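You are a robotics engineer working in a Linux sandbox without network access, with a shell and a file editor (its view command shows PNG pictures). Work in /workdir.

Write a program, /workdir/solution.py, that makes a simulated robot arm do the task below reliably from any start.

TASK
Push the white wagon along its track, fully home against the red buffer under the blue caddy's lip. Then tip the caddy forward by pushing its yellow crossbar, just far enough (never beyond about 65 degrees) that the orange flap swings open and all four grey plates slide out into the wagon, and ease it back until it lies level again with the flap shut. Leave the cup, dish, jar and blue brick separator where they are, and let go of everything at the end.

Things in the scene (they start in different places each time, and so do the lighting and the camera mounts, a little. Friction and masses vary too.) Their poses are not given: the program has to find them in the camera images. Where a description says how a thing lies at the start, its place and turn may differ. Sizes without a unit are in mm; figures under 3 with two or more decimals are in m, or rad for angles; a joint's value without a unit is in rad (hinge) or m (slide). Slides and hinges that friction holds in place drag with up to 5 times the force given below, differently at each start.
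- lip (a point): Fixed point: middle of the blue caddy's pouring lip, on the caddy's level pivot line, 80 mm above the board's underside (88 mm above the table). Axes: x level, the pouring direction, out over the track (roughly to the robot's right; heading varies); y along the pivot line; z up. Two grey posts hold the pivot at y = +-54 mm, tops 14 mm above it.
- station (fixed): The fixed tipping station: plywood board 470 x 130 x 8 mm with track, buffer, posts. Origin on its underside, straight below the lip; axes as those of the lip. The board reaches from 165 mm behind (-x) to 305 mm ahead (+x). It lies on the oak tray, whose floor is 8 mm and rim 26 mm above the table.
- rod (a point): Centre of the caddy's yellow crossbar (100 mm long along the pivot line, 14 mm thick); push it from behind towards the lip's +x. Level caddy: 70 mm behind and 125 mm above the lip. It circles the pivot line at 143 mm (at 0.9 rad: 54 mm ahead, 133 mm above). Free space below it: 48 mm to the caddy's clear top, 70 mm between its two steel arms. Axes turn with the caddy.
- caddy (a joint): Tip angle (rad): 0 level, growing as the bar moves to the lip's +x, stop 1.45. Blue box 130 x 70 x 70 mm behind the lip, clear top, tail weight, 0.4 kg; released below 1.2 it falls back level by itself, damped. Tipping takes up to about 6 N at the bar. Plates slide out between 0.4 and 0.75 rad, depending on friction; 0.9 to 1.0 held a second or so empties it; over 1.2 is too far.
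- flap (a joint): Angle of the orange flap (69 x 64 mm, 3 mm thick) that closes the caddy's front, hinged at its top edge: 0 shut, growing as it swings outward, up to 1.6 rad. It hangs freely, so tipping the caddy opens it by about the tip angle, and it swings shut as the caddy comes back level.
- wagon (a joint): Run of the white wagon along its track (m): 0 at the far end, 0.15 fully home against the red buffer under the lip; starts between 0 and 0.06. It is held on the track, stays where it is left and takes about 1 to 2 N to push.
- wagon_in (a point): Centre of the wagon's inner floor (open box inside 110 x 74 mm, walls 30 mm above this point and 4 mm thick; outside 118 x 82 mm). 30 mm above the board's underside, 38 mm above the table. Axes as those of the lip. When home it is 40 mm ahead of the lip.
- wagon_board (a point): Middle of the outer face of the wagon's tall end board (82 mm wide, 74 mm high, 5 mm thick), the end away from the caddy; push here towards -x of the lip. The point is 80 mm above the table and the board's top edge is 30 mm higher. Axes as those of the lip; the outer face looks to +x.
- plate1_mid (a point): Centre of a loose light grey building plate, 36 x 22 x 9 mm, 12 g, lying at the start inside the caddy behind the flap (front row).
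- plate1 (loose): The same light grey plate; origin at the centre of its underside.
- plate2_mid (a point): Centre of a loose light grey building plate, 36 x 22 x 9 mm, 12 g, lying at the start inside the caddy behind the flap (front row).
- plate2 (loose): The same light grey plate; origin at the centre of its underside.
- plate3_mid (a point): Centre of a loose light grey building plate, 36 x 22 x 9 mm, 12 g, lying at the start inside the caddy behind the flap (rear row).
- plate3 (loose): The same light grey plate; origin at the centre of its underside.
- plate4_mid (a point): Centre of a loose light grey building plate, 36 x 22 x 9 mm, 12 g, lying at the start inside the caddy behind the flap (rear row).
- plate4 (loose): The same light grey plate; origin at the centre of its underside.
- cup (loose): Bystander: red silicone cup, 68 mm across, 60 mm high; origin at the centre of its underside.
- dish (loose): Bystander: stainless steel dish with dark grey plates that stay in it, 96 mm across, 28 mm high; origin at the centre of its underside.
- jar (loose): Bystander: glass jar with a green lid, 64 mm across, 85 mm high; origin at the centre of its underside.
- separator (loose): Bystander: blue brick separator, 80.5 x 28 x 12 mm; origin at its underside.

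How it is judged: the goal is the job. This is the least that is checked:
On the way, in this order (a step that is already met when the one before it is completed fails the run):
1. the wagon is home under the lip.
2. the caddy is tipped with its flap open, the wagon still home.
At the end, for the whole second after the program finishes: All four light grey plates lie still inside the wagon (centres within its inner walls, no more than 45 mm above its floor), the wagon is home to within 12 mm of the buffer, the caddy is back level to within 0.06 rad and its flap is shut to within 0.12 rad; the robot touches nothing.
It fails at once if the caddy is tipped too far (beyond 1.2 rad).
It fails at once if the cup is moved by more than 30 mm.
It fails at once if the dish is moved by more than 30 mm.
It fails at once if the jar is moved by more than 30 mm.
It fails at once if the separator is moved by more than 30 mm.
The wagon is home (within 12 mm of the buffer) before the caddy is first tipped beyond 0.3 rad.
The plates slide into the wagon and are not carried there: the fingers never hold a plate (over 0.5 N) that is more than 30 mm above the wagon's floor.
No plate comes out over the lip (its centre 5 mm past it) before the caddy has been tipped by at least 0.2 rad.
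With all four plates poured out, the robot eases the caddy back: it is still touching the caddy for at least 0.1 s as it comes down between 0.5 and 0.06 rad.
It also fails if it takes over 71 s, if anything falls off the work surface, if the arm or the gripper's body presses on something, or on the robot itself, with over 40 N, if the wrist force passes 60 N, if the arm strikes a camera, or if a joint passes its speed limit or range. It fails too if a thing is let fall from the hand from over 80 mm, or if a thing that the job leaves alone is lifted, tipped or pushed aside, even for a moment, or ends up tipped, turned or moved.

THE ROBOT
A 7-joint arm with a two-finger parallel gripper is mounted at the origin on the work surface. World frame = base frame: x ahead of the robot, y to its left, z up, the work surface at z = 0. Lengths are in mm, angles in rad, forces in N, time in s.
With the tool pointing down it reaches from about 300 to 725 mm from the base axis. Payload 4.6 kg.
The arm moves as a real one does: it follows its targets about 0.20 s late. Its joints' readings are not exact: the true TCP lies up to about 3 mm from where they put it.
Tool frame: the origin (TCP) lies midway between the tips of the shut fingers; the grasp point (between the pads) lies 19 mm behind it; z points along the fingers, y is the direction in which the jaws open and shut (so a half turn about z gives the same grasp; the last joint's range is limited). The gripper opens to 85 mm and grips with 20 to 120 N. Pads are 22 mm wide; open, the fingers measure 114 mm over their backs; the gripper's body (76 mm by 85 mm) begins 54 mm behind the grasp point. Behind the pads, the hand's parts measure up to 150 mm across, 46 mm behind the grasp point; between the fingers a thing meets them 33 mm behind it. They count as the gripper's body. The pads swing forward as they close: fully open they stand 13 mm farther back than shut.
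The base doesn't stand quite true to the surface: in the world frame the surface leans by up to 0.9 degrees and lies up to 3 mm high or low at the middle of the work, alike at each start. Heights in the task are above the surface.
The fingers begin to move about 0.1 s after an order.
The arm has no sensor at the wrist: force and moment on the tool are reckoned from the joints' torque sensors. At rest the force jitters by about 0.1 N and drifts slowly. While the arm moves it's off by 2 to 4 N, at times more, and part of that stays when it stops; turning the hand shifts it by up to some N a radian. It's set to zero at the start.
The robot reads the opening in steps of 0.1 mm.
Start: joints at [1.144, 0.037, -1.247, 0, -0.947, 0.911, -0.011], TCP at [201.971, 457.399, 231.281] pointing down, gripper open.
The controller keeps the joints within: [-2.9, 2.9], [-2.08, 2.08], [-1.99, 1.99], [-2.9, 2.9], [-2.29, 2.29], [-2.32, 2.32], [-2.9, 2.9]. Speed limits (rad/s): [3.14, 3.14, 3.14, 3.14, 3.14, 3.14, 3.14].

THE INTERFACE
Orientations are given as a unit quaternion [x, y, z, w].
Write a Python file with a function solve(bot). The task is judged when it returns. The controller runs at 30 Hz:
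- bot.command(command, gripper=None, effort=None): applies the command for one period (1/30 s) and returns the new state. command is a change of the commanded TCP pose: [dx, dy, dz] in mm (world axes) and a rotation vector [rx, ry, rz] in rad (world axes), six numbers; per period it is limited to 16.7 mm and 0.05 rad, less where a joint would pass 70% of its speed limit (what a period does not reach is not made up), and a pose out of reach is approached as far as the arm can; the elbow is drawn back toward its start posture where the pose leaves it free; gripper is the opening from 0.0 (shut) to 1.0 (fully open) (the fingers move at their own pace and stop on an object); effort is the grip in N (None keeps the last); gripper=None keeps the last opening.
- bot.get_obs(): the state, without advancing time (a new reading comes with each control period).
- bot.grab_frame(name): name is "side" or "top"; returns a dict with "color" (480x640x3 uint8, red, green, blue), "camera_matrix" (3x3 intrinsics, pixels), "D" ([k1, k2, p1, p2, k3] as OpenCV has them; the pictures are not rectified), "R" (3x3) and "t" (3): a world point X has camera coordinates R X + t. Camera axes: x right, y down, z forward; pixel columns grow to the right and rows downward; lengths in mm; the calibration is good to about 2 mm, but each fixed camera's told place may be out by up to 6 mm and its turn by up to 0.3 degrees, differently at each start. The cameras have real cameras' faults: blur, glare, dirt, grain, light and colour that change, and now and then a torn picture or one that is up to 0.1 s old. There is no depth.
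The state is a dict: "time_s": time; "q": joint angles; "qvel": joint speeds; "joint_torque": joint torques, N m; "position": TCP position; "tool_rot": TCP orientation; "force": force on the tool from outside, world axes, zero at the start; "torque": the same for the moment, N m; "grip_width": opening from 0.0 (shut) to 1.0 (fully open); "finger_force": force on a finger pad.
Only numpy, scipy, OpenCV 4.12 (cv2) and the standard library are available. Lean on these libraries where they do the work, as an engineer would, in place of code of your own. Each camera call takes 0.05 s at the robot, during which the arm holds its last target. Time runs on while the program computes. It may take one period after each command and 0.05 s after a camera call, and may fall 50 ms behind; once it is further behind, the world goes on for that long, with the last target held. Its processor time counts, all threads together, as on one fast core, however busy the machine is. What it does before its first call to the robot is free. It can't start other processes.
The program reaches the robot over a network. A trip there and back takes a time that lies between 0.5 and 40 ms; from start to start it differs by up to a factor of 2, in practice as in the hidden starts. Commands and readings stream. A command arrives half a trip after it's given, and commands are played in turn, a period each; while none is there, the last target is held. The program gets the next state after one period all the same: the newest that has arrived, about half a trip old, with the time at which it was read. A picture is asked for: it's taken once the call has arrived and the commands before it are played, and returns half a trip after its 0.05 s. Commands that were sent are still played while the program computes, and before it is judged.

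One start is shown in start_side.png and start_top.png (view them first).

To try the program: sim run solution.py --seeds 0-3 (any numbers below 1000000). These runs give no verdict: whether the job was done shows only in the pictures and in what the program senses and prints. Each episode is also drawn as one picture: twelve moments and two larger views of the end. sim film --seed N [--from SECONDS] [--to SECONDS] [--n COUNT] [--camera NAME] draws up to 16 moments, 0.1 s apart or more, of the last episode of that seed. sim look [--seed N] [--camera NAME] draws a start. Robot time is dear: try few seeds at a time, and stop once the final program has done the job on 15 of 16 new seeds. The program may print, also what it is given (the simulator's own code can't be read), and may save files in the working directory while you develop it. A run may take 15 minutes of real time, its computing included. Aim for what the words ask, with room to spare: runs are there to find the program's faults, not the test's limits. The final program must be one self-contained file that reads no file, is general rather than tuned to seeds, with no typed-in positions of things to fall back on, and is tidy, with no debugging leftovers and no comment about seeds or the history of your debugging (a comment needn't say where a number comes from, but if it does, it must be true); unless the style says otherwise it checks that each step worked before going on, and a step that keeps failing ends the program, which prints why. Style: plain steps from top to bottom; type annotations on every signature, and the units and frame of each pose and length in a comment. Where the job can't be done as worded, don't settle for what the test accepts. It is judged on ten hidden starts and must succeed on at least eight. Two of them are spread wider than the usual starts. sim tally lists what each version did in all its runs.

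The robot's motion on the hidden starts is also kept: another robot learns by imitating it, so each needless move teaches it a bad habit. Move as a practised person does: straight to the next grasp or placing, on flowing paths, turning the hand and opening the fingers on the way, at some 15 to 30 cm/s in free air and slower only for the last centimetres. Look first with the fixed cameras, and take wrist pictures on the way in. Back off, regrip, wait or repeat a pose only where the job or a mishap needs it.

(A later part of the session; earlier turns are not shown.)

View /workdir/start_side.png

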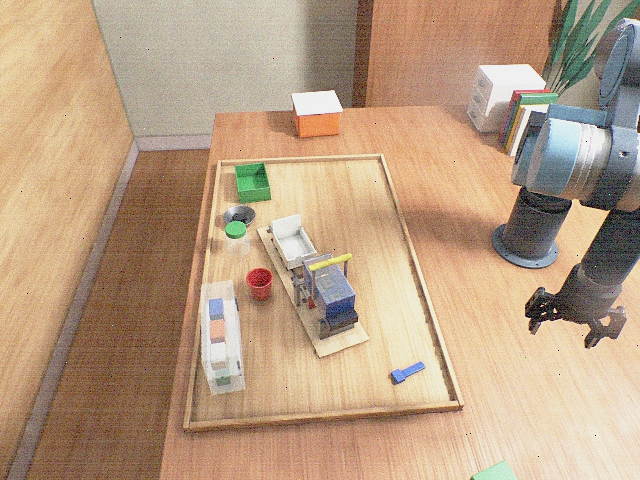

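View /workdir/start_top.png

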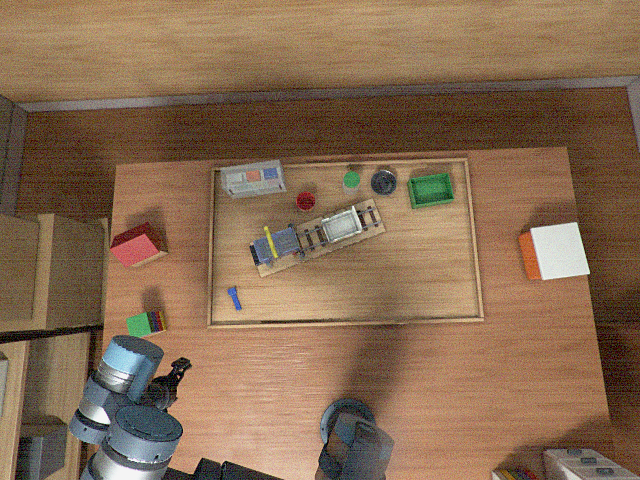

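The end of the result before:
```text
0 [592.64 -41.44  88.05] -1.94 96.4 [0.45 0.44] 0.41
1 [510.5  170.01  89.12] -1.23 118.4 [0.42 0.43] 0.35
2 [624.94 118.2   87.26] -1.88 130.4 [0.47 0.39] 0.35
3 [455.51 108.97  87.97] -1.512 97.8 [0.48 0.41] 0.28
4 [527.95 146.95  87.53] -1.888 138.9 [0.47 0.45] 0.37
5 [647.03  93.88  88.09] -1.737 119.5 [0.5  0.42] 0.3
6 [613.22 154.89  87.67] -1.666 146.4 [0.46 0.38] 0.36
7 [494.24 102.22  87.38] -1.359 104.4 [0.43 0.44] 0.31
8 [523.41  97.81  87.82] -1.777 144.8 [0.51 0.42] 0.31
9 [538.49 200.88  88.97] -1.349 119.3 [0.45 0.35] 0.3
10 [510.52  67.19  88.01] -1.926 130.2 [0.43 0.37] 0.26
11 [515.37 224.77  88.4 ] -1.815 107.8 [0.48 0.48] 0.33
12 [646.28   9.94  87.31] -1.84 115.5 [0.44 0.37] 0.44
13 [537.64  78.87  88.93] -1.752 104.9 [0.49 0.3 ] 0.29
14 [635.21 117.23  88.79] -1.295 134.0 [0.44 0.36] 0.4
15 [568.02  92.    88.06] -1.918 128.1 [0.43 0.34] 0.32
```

```bash
cd /workdir; cat solution.py wrap.txt > dev.py; sim run dev.py --seeds 0,14; ls pics
cat > pl.py <<'E'
import pickle,sys,glob,numpy as np
np.set_printoptions(suppress=True,linewidth=200,precision=1)
fn=sys.argv[1]; o,log,fr,n=pickle.load(open(fn,'rb'))
lip,h,gap=n['st']; A=np.array([[np.cos(h),-np.sin(h),0],[np.sin(h),np.cos(h),0],[0,0,1]])
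c=o['position']+np.cumsum([l[0][:3] for l in log],0)
k=int(sys.argv[2]); a,b=(int(x) for x in sys.argv[3:5]) if len(sys.argv)>3 else (0,len(log))
for i in range(a,b,k):
    s=log[i][1]; print(i,round(s['time_s'],2),(c[i]-lip)@A,(s['position']-lip)@A,s['force']@A,round(s['grip_width'],2),round(float(abs(s['qvel']).max()),2))
E
```

```text
seed 0: ran (17.12 s, 0.33 s of it while the program computed)
  peaks (forces smoothed over 0.04 s; joint_speed as a share of its limit): {'wrist_N': 16.06, 'joint_speed': 0.24}
  printed:
    Station(lip=array([592.65643311, -41.52563675,  88.04679515]), heading=np.float64(-1.940467071872842), gap=np.float64(96.49991547403118)) [0.4487319104337926, 0.44498821852893256]
    home [ 1.12339926e+02 -3.93583693e-02 -7.83038901e+00] 111.0 16.259193205376935 3.457879714098846
    /workdir/data/r_1799220975934094806.pkl
seed 14: ran (17.71 s, 0.37 s of it while the program computed)
  peaks (forces smoothed over 0.04 s; joint_speed as a share of its limit): {'wrist_N': 15.34, 'joint_speed': 0.25}
  printed:
    Station(lip=array([635.2439283 , 117.20100506,  88.82273194]), heading=np.float64(-1.2948568978487867), gap=np.float64(133.95903394639015)) [0.4362492555617135, 0.36300804060901026]
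    home [110.753279     0.11768296  -7.83007483] 111.0 13.954509342751221 3.07233532391691
    /workdir/data/r_1799220977294722973.pkl
seed 0 drawn, picture: /workdir/pics/film_18_0.png
seed 14 drawn, picture: /workdir/pics/film_18_14.png
2 run
all_side.png
all_top.png
film_18_0.png
film_18_14.png
z.png
z2.png
```

View /workdir/pics/film_18_14.png

```bash
cd /workdir; python3 pl.py data/r_1799220977294722973.pkl 3
cat > ends.py <<'E'
import pickle,sys,numpy as np,cv2, solution as S
rows=[]
for fn in sys.argv[1:]:
    o,log,fr,n=pickle.load(open(fn,'rb')); st=S.Station(*n['st']); row=[]
    class B:
        def grab_frame(s,k): return fr.pop(0)[2]
    while fr:
        v=S.look(B(),''); c=v.project(st.to_world([10,0,20])).astype(int)
        row.append(cv2.resize((v.image[c[1]-55:c[1]+55,c[0]-55:c[0]+55,::-1]*255).astype(np.uint8),None,fx=4,fy=4,interpolation=cv2.INTER_CUBIC))
    rows.append(np.hstack(row[2:]))
cv2.imwrite('pics/z.png',np.vstack(rows))
E
python3 ends.py data/r_*
```

View /workdir/pics/z.png

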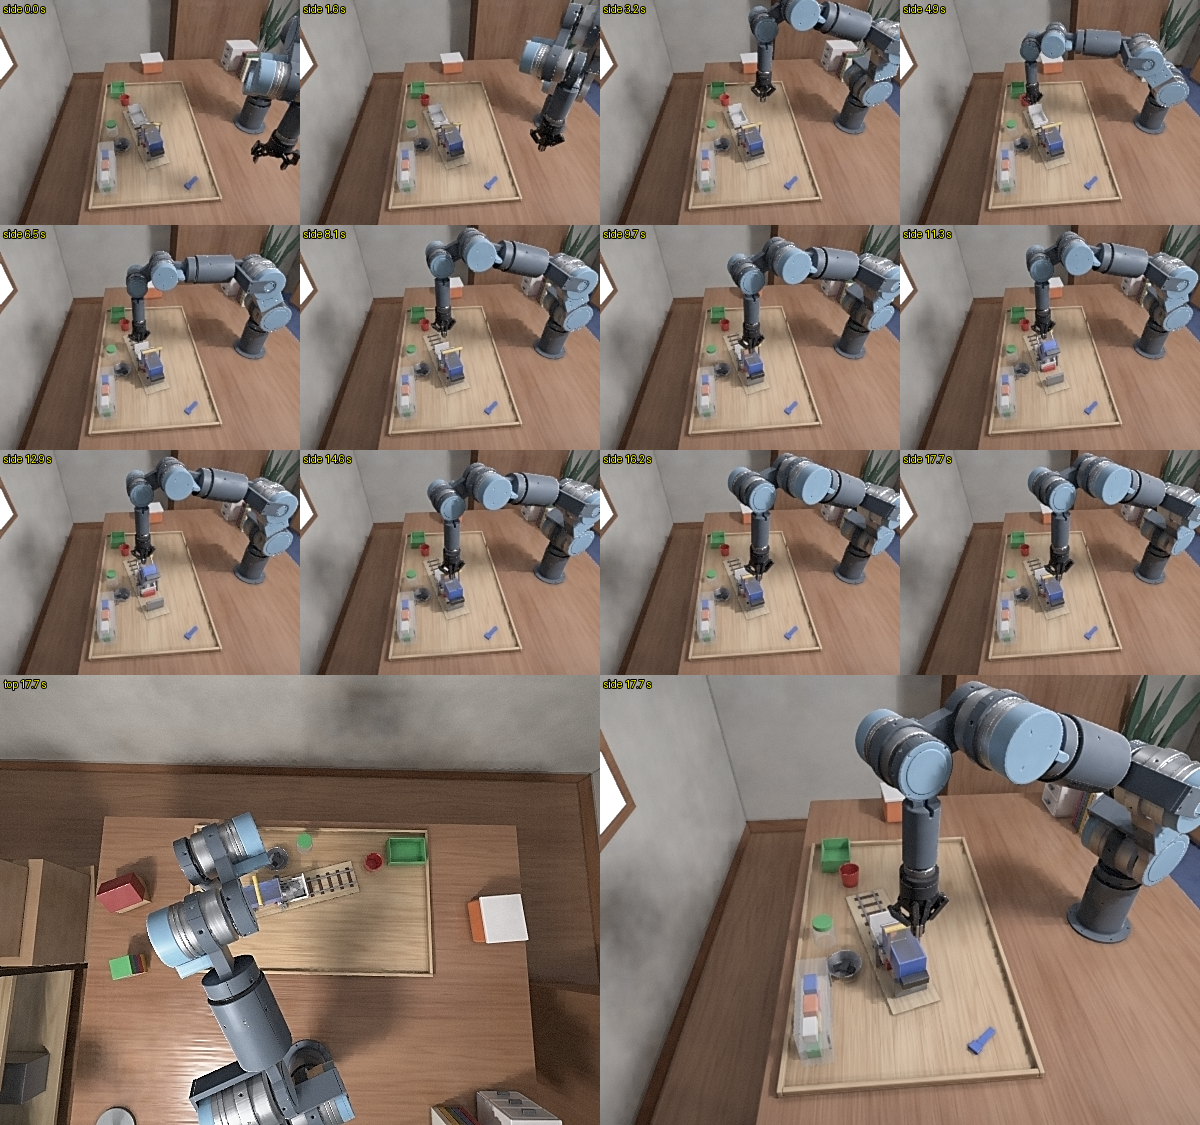

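```text
0 0.82 [-443.4 -323.5  142.3] [-445.3 -324.3  142.3] [-0.   0.1 -0. ] 1.0 0.0
3 0.92 [-437.8 -321.   142.7] [-445.1 -324.   142.6] [-0.4 -0.  -0.5] 0.98 0.04
6 1.02 [-430.  -317.4  143.3] [-442.6 -322.5  143.1] [-0.3  0.1 -0.4] 0.83 0.09
9 1.12 [-414.8 -310.6  144.3] [-437.2 -320.2  143.3] [-1.2  0.7  0.1] 0.66 0.18
12 1.22 [-394.2 -301.2  145.7] [-427.4 -315.8  143.8] [-2.1 -0.3  0.8] 0.48 0.31
15 1.32 [-370.  -290.2  147.4] [-412.5 -308.8  144.9] [-2.3 -0.4  0.1] 0.3 0.45
18 1.42 [-345.5 -279.1  149.1] [-392.8 -299.6  146.3] [-1.7 -1.1 -0.6] 0.11 0.56
21 1.52 [-321.  -268.   150.7] [-370.4 -289.2  147.9] [-1.5 -0.8 -0.2] 0.0 0.63
24 1.62 [-296.5 -256.9  152.4] [-346.7 -278.4  149.5] [-0.9  0.3 -1.1] 0.0 0.68
27 1.72 [-272.  -245.8  154.1] [-322.6 -267.4  151.2] [-1.   0.1 -0.8] 0.0 0.72
30 1.82 [-247.5 -234.7  155.8] [-298.3 -256.3  152.8] [-1.6 -0.  -0.9] 0.0 0.75
33 1.92 [-223.1 -223.6  157.5] [-274.  -245.1  154.5] [-0.8 -0.7 -1.1] 0.0 0.77
36 2.02 [-198.6 -212.5  159.1] [-249.6 -233.9  155.6] [-1.  -0.5 -0.3] 0.0 0.78
39 2.12 [-174.1 -201.4  160.8] [-224.9 -223.4  157.3] [-2.4 -0.3 -1.1] 0.0 0.8
42 2.22 [-149.6 -190.3  162.5] [-200.4 -212.8  158.9] [-2.  -0.9 -0.2] 0.0 0.8
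45 2.32 [-125.1 -179.2  164.2] [-176.  -201.6  160.6] [-1.2 -0.9 -0.5] 0.0 0.8
48 2.42 [-100.6 -168.1  165.6] [-151.6 -190.6  162.3] [-2.6 -0.9 -0.9] 0.0 0.79
51 2.52 [ -76.1 -157.   166.2] [-127.2 -179.5  164. ] [-1.1  0.  -1. ] 0.0 0.78
54 2.62 [ -51.6 -145.9  165.7] [-102.8 -168.4  165.2] [-1.2 -0.4 -0.2] 0.0 0.77
57 2.72 [ -27.1 -134.8  164.1] [ -78.3 -157.3  165.7] [-1.  -0.4 -0.8] 0.0 0.75
60 2.82 [  -2.7 -123.7  161.6] [ -53.8 -146.2  165.2] [-1.4 -1.6 -0.4] 0.0 0.74
63 2.92 [  21.6 -112.7  157.9] [ -29.4 -135.1  163.8] [-2.8 -0.  -0.9] 0.0 0.72
66 3.02 [  45.8 -101.7  153.2] [  -5.  -124.1  161.4] [-1.7 -1.  -0.3] 0.0 0.69
69 3.12 [ 69.7 -90.9 147.5] [  19.3 -113.1  157.8] [-0.8  0.4 -1.5] 0.0 0.67
72 3.22 [ 93.5 -80.1 140.6] [  43.5 -102.2  153.3] [-1.4  0.6  0.8] 0.0 0.64
75 3.32 [116.9 -69.5 132.8] [ 67.4 -91.3 147.6] [-1.8  0.1 -0. ] 0.0 0.61
78 3.42 [140.1 -59.  123.9] [ 91.2 -80.5 141. ] [-1.5  0.1  0.3] 0.0 0.58
81 3.52 [163.  -48.5 114.4] [114.7 -69.9 133.3] [-0.8 -0.1 -0.1] 0.0 0.55
84 3.62 [186.  -38.1 104.9] [138.  -59.4 124.6] [-1.7  0.1  0.3] 0.0 0.58
87 3.72 [208.9 -27.7  95.3] [161.1 -48.9 115.5] [-0.3 -1.1 -2. ] 0.0 0.62
90 3.82 [231.6 -17.4  85.2] [184.1 -38.5 106.2] [-1.   0.   0.3] 0.0 0.66
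93 3.92 [251.8  -8.1  70.8] [207.1 -28.   96.6] [-2.3 -0.2  0.5] 0.0 0.7
96 4.02 [263.9  -2.3  53.4] [229.1 -17.9  85.1] [-1.  -0.3  1.5] 0.0 0.68
99 4.12 [267.6  -0.1  33.8] [247.4  -9.7  70.5] [-0.9  0.5  0.7] 0.0 0.52
102 4.22 [266.4  -0.   13.2] [258.8  -5.1  53.1] [0.5 1.1 1.5] 0.0 0.29
105 4.32 [263.4  -0.   -1.3] [264.   -1.9  34.7] [0.1 0.9 1.4] 0.0 0.27
108 4.42 [255.4  -0.   -7.6] [264.6  -0.9  16.8] [0.3 0.5 0.2] 0.0 0.29
111 4.52 [249.   -0.   -8.1] [261.5  -0.5   3.2] [0.3 0.8 0.8] 0.0 0.27
114 4.62 [244.   -0.   -8.1] [255.5  -0.2  -3.6] [0.6 0.3 0.3] 0.0 0.19
117 4.72 [239.   -0.   -8.1] [249.7   0.1  -5.9] [ 0.6  0.6 -0.2] 0.0 0.14
120 4.82 [232.9  -0.   -8.1] [244.4   0.3  -6.8] [ 0.8  0.8 -0.4] 0.0 0.12
123 4.92 [222.   -0.   -8.1] [239.1   0.4  -7.1] [2.5 1.1 0.9] 0.0 0.14
126 5.02 [210.1  -0.   -8.1] [231.6   0.4  -7.4] [2.6 0.8 1.5] 0.0 0.18
129 5.12 [198.1  -0.   -8.1] [221.5   0.4  -7.5] [2.  1.1 1.4] 0.0 0.21
132 5.22 [186.1  -0.   -8.1] [210.1   0.4  -7.6] [2.4 1.6 1. ] 0.0 0.21
135 5.32 [174.2  -0.   -8.1] [198.3   0.4  -7.7] [2.6 1.4 0.1] 0.0 0.2
138 5.42 [162.2  -0.   -8.1] [186.4   0.4  -7.7] [ 3.6  1.1 -0. ] 0.0 0.19
141 5.52 [150.2  -0.   -8.1] [174.4   0.4  -7.8] [ 3.9  1.8 -0.3] 0.0 0.18
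144 5.62 [138.2  -0.   -8.1] [162.5   0.4  -7.8] [ 2.8  1.7 -2.2] 0.0 0.17
147 5.72 [128.4  -0.   -8.1] [150.5   0.3  -7.9] [ 3.2  2.4 -1.8] 0.0 0.17
150 5.82 [124.   -0.   -8.1] [139.3   0.2  -7.9] [ 3.   2.1 -1.6] 0.0 0.14
153 5.92 [122.5  -0.   -8.1] [130.8   0.2  -7.9] [ 2.7  1.9 -1.2] 0.0 0.09
156 6.02 [121.   -0.   -8.1] [126.    0.1  -7.9] [ 3.6  1.9 -0.6] 0.0 0.05
159 6.12 [119.5  -0.   -8.1] [123.3   0.1  -7.9] [ 3.4  1.9 -0.4] 0.0 0.04
162 6.22 [118.   -0.   -8.1] [121.4   0.1  -7.9] [ 3.   2.  -0.4] 0.0 0.03
165 6.32 [116.5  -0.   -8.1] [119.7   0.1  -7.9] [ 2.9  1.9 -0.3] 0.0 0.02
168 6.42 [115.   -0.   -8.1] [118.1   0.1  -7.9] [ 3.   1.3 -0.7] 0.0 0.02
171 6.52 [113.5  -0.   -8.1] [116.5   0.1  -7.9] [ 3.   1.6 -1.1] 0.0 0.02
174 6.62 [112.1  -0.   -8.1] [115.    0.1  -7.9] [ 2.8  1.4 -1. ] 0.0 0.02
177 6.72 [110.6  -0.   -8.1] [113.5   0.1  -7.9] [ 2.4  1.3 -1.3] 0.0 0.02
180 6.82 [109.1  -0.   -8.1] [111.9   0.1  -7.9] [ 2.6  1.1 -1.5] 0.0 0.02
183 6.92 [107.6  -0.   -8.1] [110.8   0.1  -7.8] [14.  -1.2 -2.3] 0.0 0.02
186 7.02 [113.9  -0.   -7.4] [110.8   0.   -7.8] [11.5  1.  -3.5] 0.0 0.0
189 7.12 [119.5  -0.   -3.7] [111.2   0.1  -7.7] [ 0.8 -0.2 -0.6] 0.0 0.05
192 7.22 [122.5  -0.    6.4] [113.7  -0.   -6.1] [ 0.1 -0.1 -0.6] 0.0 0.1
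195 7.32 [122.2  -0.   20.6] [117.9   0.1  -1. ] [-0.2  0.5 -1.5] 0.0 0.16
198 7.42 [121.3  -0.   40.8] [120.4   0.1   8.3] [-0.4 -0.1 -2.3] 0.0 0.2
201 7.52 [114.3  -0.   63.7] [121.    0.   22.8] [-0.4  0.3 -3.1] 0.0 0.29
204 7.62 [98.7 -0.  83.6] [119.3   0.2  42.3] [ 0.5 -0.7 -2.5] 0.0 0.32
207 7.72 [77.  -0.  99.4] [111.4   0.5  62.7] [ 1.8  0.3 -2.8] 0.0 0.29
210 7.82 [ 54.7  -0.  114.5] [96.1  0.7 81.4] [ 1.2 -0.3 -1.5] 0.0 0.27
213 7.92 [ 32.4  -0.  129.5] [76.3  0.8 98. ] [ 0.9  0.  -0.1] 0.0 0.31
216 8.02 [  9.8  -0.  144.2] [ 54.8   0.8 113.7] [ 0.3  1.  -0.9] 0.0 0.33
219 8.12 [-14.5  -0.  155.7] [ 32.7   0.8 128.9] [-0.   0.6 -0.5] 0.0 0.34
222 8.22 [-40.4  -0.  162.8] [  9.7   0.9 142.6] [ 0.7  1.4 -1. ] 0.0 0.36
225 8.32 [-66.3  -0.  164.9] [-14.6   0.9 153.5] [ 0.1 -0.6  0.4] 0.0 0.39
228 8.42 [-87.1  -0.  164.1] [-39.9   0.7 160.3] [ 0.7 -0.2  0.7] 0.0 0.39
231 8.52 [-100.6   -0.   157.5] [-63.8   0.1 163.1] [-0.2  0.5  0.3] 0.0 0.34
234 8.62 [-107.3   -0.   144.3] [-83.2  -0.2 162.4] [-0.1  0.1  0.9] 0.0 0.26
237 8.72 [-108.2   -0.   130.9] [-96.5   0.3 155.4] [-0.4  0.2  1.1] 0.0 0.25
240 8.82 [-108.1   -0.   119. ] [-103.5    0.7  144. ] [-1.2 -0.   0.6] 0.0 0.29
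243 8.92 [-105.1   -0.   108.1] [-106.3    0.4  131.7] [-1.4 -0.1 -0.3] 0.0 0.29
246 9.02 [-97.4  -0.  104.5] [-106.6    0.2  120.1] [-1.3  0.5 -0. ] 0.0 0.25
249 9.12 [-91.9  -0.  105. ] [-103.5   -0.   111.5] [-0.9  0.3  0. ] 0.0 0.15
252 9.22 [-86.9  -0.  105.6] [-98.    0.  107.6] [-0.9  0.8 -0. ] 0.0 0.09
255 9.32 [-82.   -0.  106.4] [-92.6   0.2 106.6] [-1.1 -0.3  0.1] 0.0 0.08
258 9.42 [-77.   -0.  108.4] [-87.5   0.2 106.6] [-0.9 -0.3 -0.3] 0.0 0.08
261 9.52 [-69.7  -0.  111.4] [-83.4   0.5 107.6] [-12.7  -2.7  11.1] -0.0 0.08
264 9.62 [-62.1  -0.  114. ] [-77.8   0.7 109.5] [-11.2  -1.6  10.3] -0.0 0.1
267 9.72 [-54.5  -0.  116.3] [-71.    0.7 111.9] [-9.6 -1.1  8.9] -0.0 0.11
270 9.82 [-46.7  -0.  118.1] [-63.6   0.7 114.5] [-8.6 -0.6  6.4] -0.0 0.12
273 9.92 [-38.9  -0.  119.4] [-55.9   0.7 116.9] [-8.1  0.   5.1] -0.0 0.12
276 10.02 [-30.9  -0.  120.4] [-48.1   0.5 118.6] [-8.   0.8  4.4] -0.0 0.12
279 10.12 [-23.   -0.  120.9] [-40.2   0.3 119.8] [-6.6  1.5  4.5] -0.0 0.12
282 10.22 [-15.   -0.  120.9] [-32.2   0.1 120.7] [-5.2  0.5  4.1] -0.0 0.13
285 10.32 [ -7.   -0.  120.5] [-24.    0.  120.9] [-4.9  0.7  3. ] -0.0 0.13
288 10.42 [  0.9  -0.  119.7] [-15.7   0.  120.8] [-3.6 -0.3  0.4] -0.0 0.13
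291 10.52 [  8.8  -0.  118.4] [ -7.6   0.  120.4] [-3.5 -0.4  2.7] -0.0 0.12
294 10.62 [ 16.5  -0.  116.7] [  0.4   0.  119.5] [-3.5 -0.   2.5] -0.0 0.12
297 10.72 [ 24.2  -0.  114.5] [  8.3  -0.1 118.3] [-3.7  1.   1.8] -0.0 0.12
300 10.82 [ 31.8  -0.  111.9] [ 16.   -0.2 116.8] [-3.9 -0.6  1.4] -0.0 0.12
303 10.92 [ 39.2  -0.  109. ] [ 23.7  -0.1 115. ] [-4.2 -0.9  1.7] 0.0 0.12
306 11.02 [ 43.8  -0.  107.1] [ 31.3   0.2 112.5] [-3.8  0.2  1.2] 0.0 0.11
309 11.12 [ 44.1  -0.  107. ] [ 37.9   0.3 109.9] [-2.9  0.5  0.7] 0.0 0.08
312 11.22 [ 44.1  -0.  107. ] [ 41.6   0.2 108.3] [-3.   0.5  0.2] 0.0 0.04
315 11.32 [ 44.1  -0.  107. ] [ 43.1   0.2 107.7] [-3.   0.7 -0. ] -0.0 0.02
318 11.42 [ 44.1  -0.  107. ] [ 43.6   0.2 107.4] [-2.9  0.7 -0.1] -0.0 0.01
321 11.52 [ 44.1  -0.  107. ] [ 43.8   0.1 107.3] [-2.8  0.6  0.1] -0.0 0.0
324 11.62 [ 44.1  -0.  107. ] [ 43.9   0.1 107.3] [-2.7  0.8  0.2] -0.0 0.0
327 11.72 [ 44.1  -0.  107. ] [ 43.9   0.1 107.2] [-2.8  0.8  0.2] -0.0 0.0
330 11.82 [ 44.1  -0.  107. ] [ 44.    0.1 107.2] [-2.7  0.9  0. ] -0.0 0.0
333 11.92 [ 44.1  -0.  107. ] [ 44.    0.1 107.2] [-2.7  0.9 -0.1] -0.0 0.0
336 12.02 [ 44.1  -0.  107. ] [ 44.    0.1 107.2] [-2.7  0.8 -0.1] -0.0 0.0
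339 12.12 [ 44.1  -0.  107. ] [ 44.    0.1 107.2] [-2.8  0.9  0. ] -0.0 0.0
342 12.22 [ 44.1  -0.  107. ] [ 44.    0.1 107.2] [-2.8  0.9 -0.1] -0.0 0.0
345 12.32 [ 44.1  -0.  107. ] [ 44.    0.1 107.2] [-2.7  0.9 -0. ] -0.0 0.0
348 12.84 [ 42.9  -0.  107.5] [ 44.    0.1 107.2] [-2.9  0.9 -0.2] -0.0 0.0
351 12.94 [ 36.8  -0.  109.9] [ 44.    0.1 107.2] [-2.4  0.5 -0. ] -0.0 0.01
354 13.04 [ 29.4  -0.  112.8] [ 41.8   0.3 107.5] [-1.1  0.2 -0.8] 0.0 0.07
357 13.14 [ 21.9  -0.  115.2] [ 36.3   0.2 109.4] [-1.2  1.4 -2.3] 0.0 0.1
360 13.24 [ 14.2  -0.  117.2] [ 29.2   0.1 112. ] [-2.4  1.  -3.2] 0.0 0.11
363 13.34 [  6.5  -0.  118.8] [ 21.7   0.  114.6] [-2.  -0.2 -2.5] 0.0 0.12
366 13.44 [ -1.3  -0.  119.9] [ 14.1   0.1 116.8] [-1.6 -0.3 -2.8] 0.0 0.12
369 13.54 [ -9.2  -0.  120.7] [  6.4   0.2 118.5] [-1.6 -0.7 -2.9] 0.0 0.12
372 13.64 [-17.1  -0.  120.9] [ -1.3   0.3 120. ] [-1.3 -0.9 -2.2] 0.0 0.12
375 13.74 [-25.   -0.  120.8] [ -9.1   0.5 121.2] [-0.7  0.5 -2.4] 0.0 0.12
378 13.84 [-32.9  -0.  120.2] [-17.    0.3 121.5] [-1.3  1.5 -2.3] 0.0 0.12
381 13.94 [-40.8  -0.  119.2] [-24.9   0.2 121.2] [-1.7  1.  -1.8] 0.0 0.12
384 14.04 [-48.5  -0.  117.7] [-32.8   0.1 120.4] [-1.   1.5 -2.5] 0.0 0.12
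387 14.14 [-56.2  -0.  115.8] [-40.6   0.  119.2] [-1.2  1.6 -2.9] 0.0 0.12
390 14.24 [-63.8  -0.  113.5] [-48.4   0.  117.7] [-2.5  0.8 -3.1] 0.0 0.12
393 14.34 [-71.3  -0.  111. ] [-56.    0.1 115.8] [-1.6  1.5 -3.2] 0.0 0.12
396 14.44 [-78.2  -0.  108.6] [-63.6   0.1 113.6] [-1.3  1.5 -3.2] 0.0 0.12
399 14.54 [-82.9  -0.  106.9] [-71.    0.1 111.3] [-1.6  0.7 -3.8] 0.0 0.11
402 14.64 [-87.6  -0.  105.3] [-77.2   0.1 109.2] [-1.2  1.  -3.1] 0.0 0.09
405 14.74 [-92.2  -0.  103.6] [-82.5   0.  107.4] [-0.9  0.9 -2.6] 0.0 0.08
408 14.84 [-97.1  -0.  102.9] [-87.4  -0.  105.9] [ 1.4  0.6 -0.9] 0.0 0.08
411 14.94 [-104.5   -0.   103.6] [-92.   -0.  104.9] [ 1.2  0.3 -0.3] 0.0 0.08
414 15.04 [-113.    -0.   111.1] [-97.7  -0.2 104.1] [ 1.7 -0.  -0.6] 0.0 0.1
417 15.14 [-120.    -0.   121.8] [-105.    -0.2  106. ] [ 2.1  0.8 -1. ] 0.0 0.13
420 15.24 [-129.5   -0.   137. ] [-112.5   -0.1  113. ] [ 0.7  0.5 -1.8] 0.0 0.23
423 15.34 [-140.9   -0.   155.3] [-120.6    0.2  124. ] [ 1.1  0.8 -1.8] 0.0 0.35
426 15.44 [-149.7   -0.   169.4] [-130.2    0.4  138.7] [-0.   0.3 -1. ] 0.0 0.44
429 15.54 [-155.4   -0.   178.5] [-140.     0.7  154.2] [ 0.4  1.  -1.2] 0.0 0.42
432 15.64 [-157.7   -0.   182.1] [-148.2    0.7  167. ] [ 1.  -0.2 -1. ] 0.0 0.33
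435 15.74 [-158.2   -0.   182.9] [-153.7    0.6  175.6] [ 1.   0.1 -0.6] 0.0 0.2
438 15.84 [-158.2   -0.   182.9] [-156.4    0.3  180. ] [ 0.1 -0.4 -0.5] 0.0 0.09
441 15.94 [-158.2   -0.   182.9] [-157.5    0.2  181.8] [-0.  -0.6 -1. ] 0.0 0.05
```

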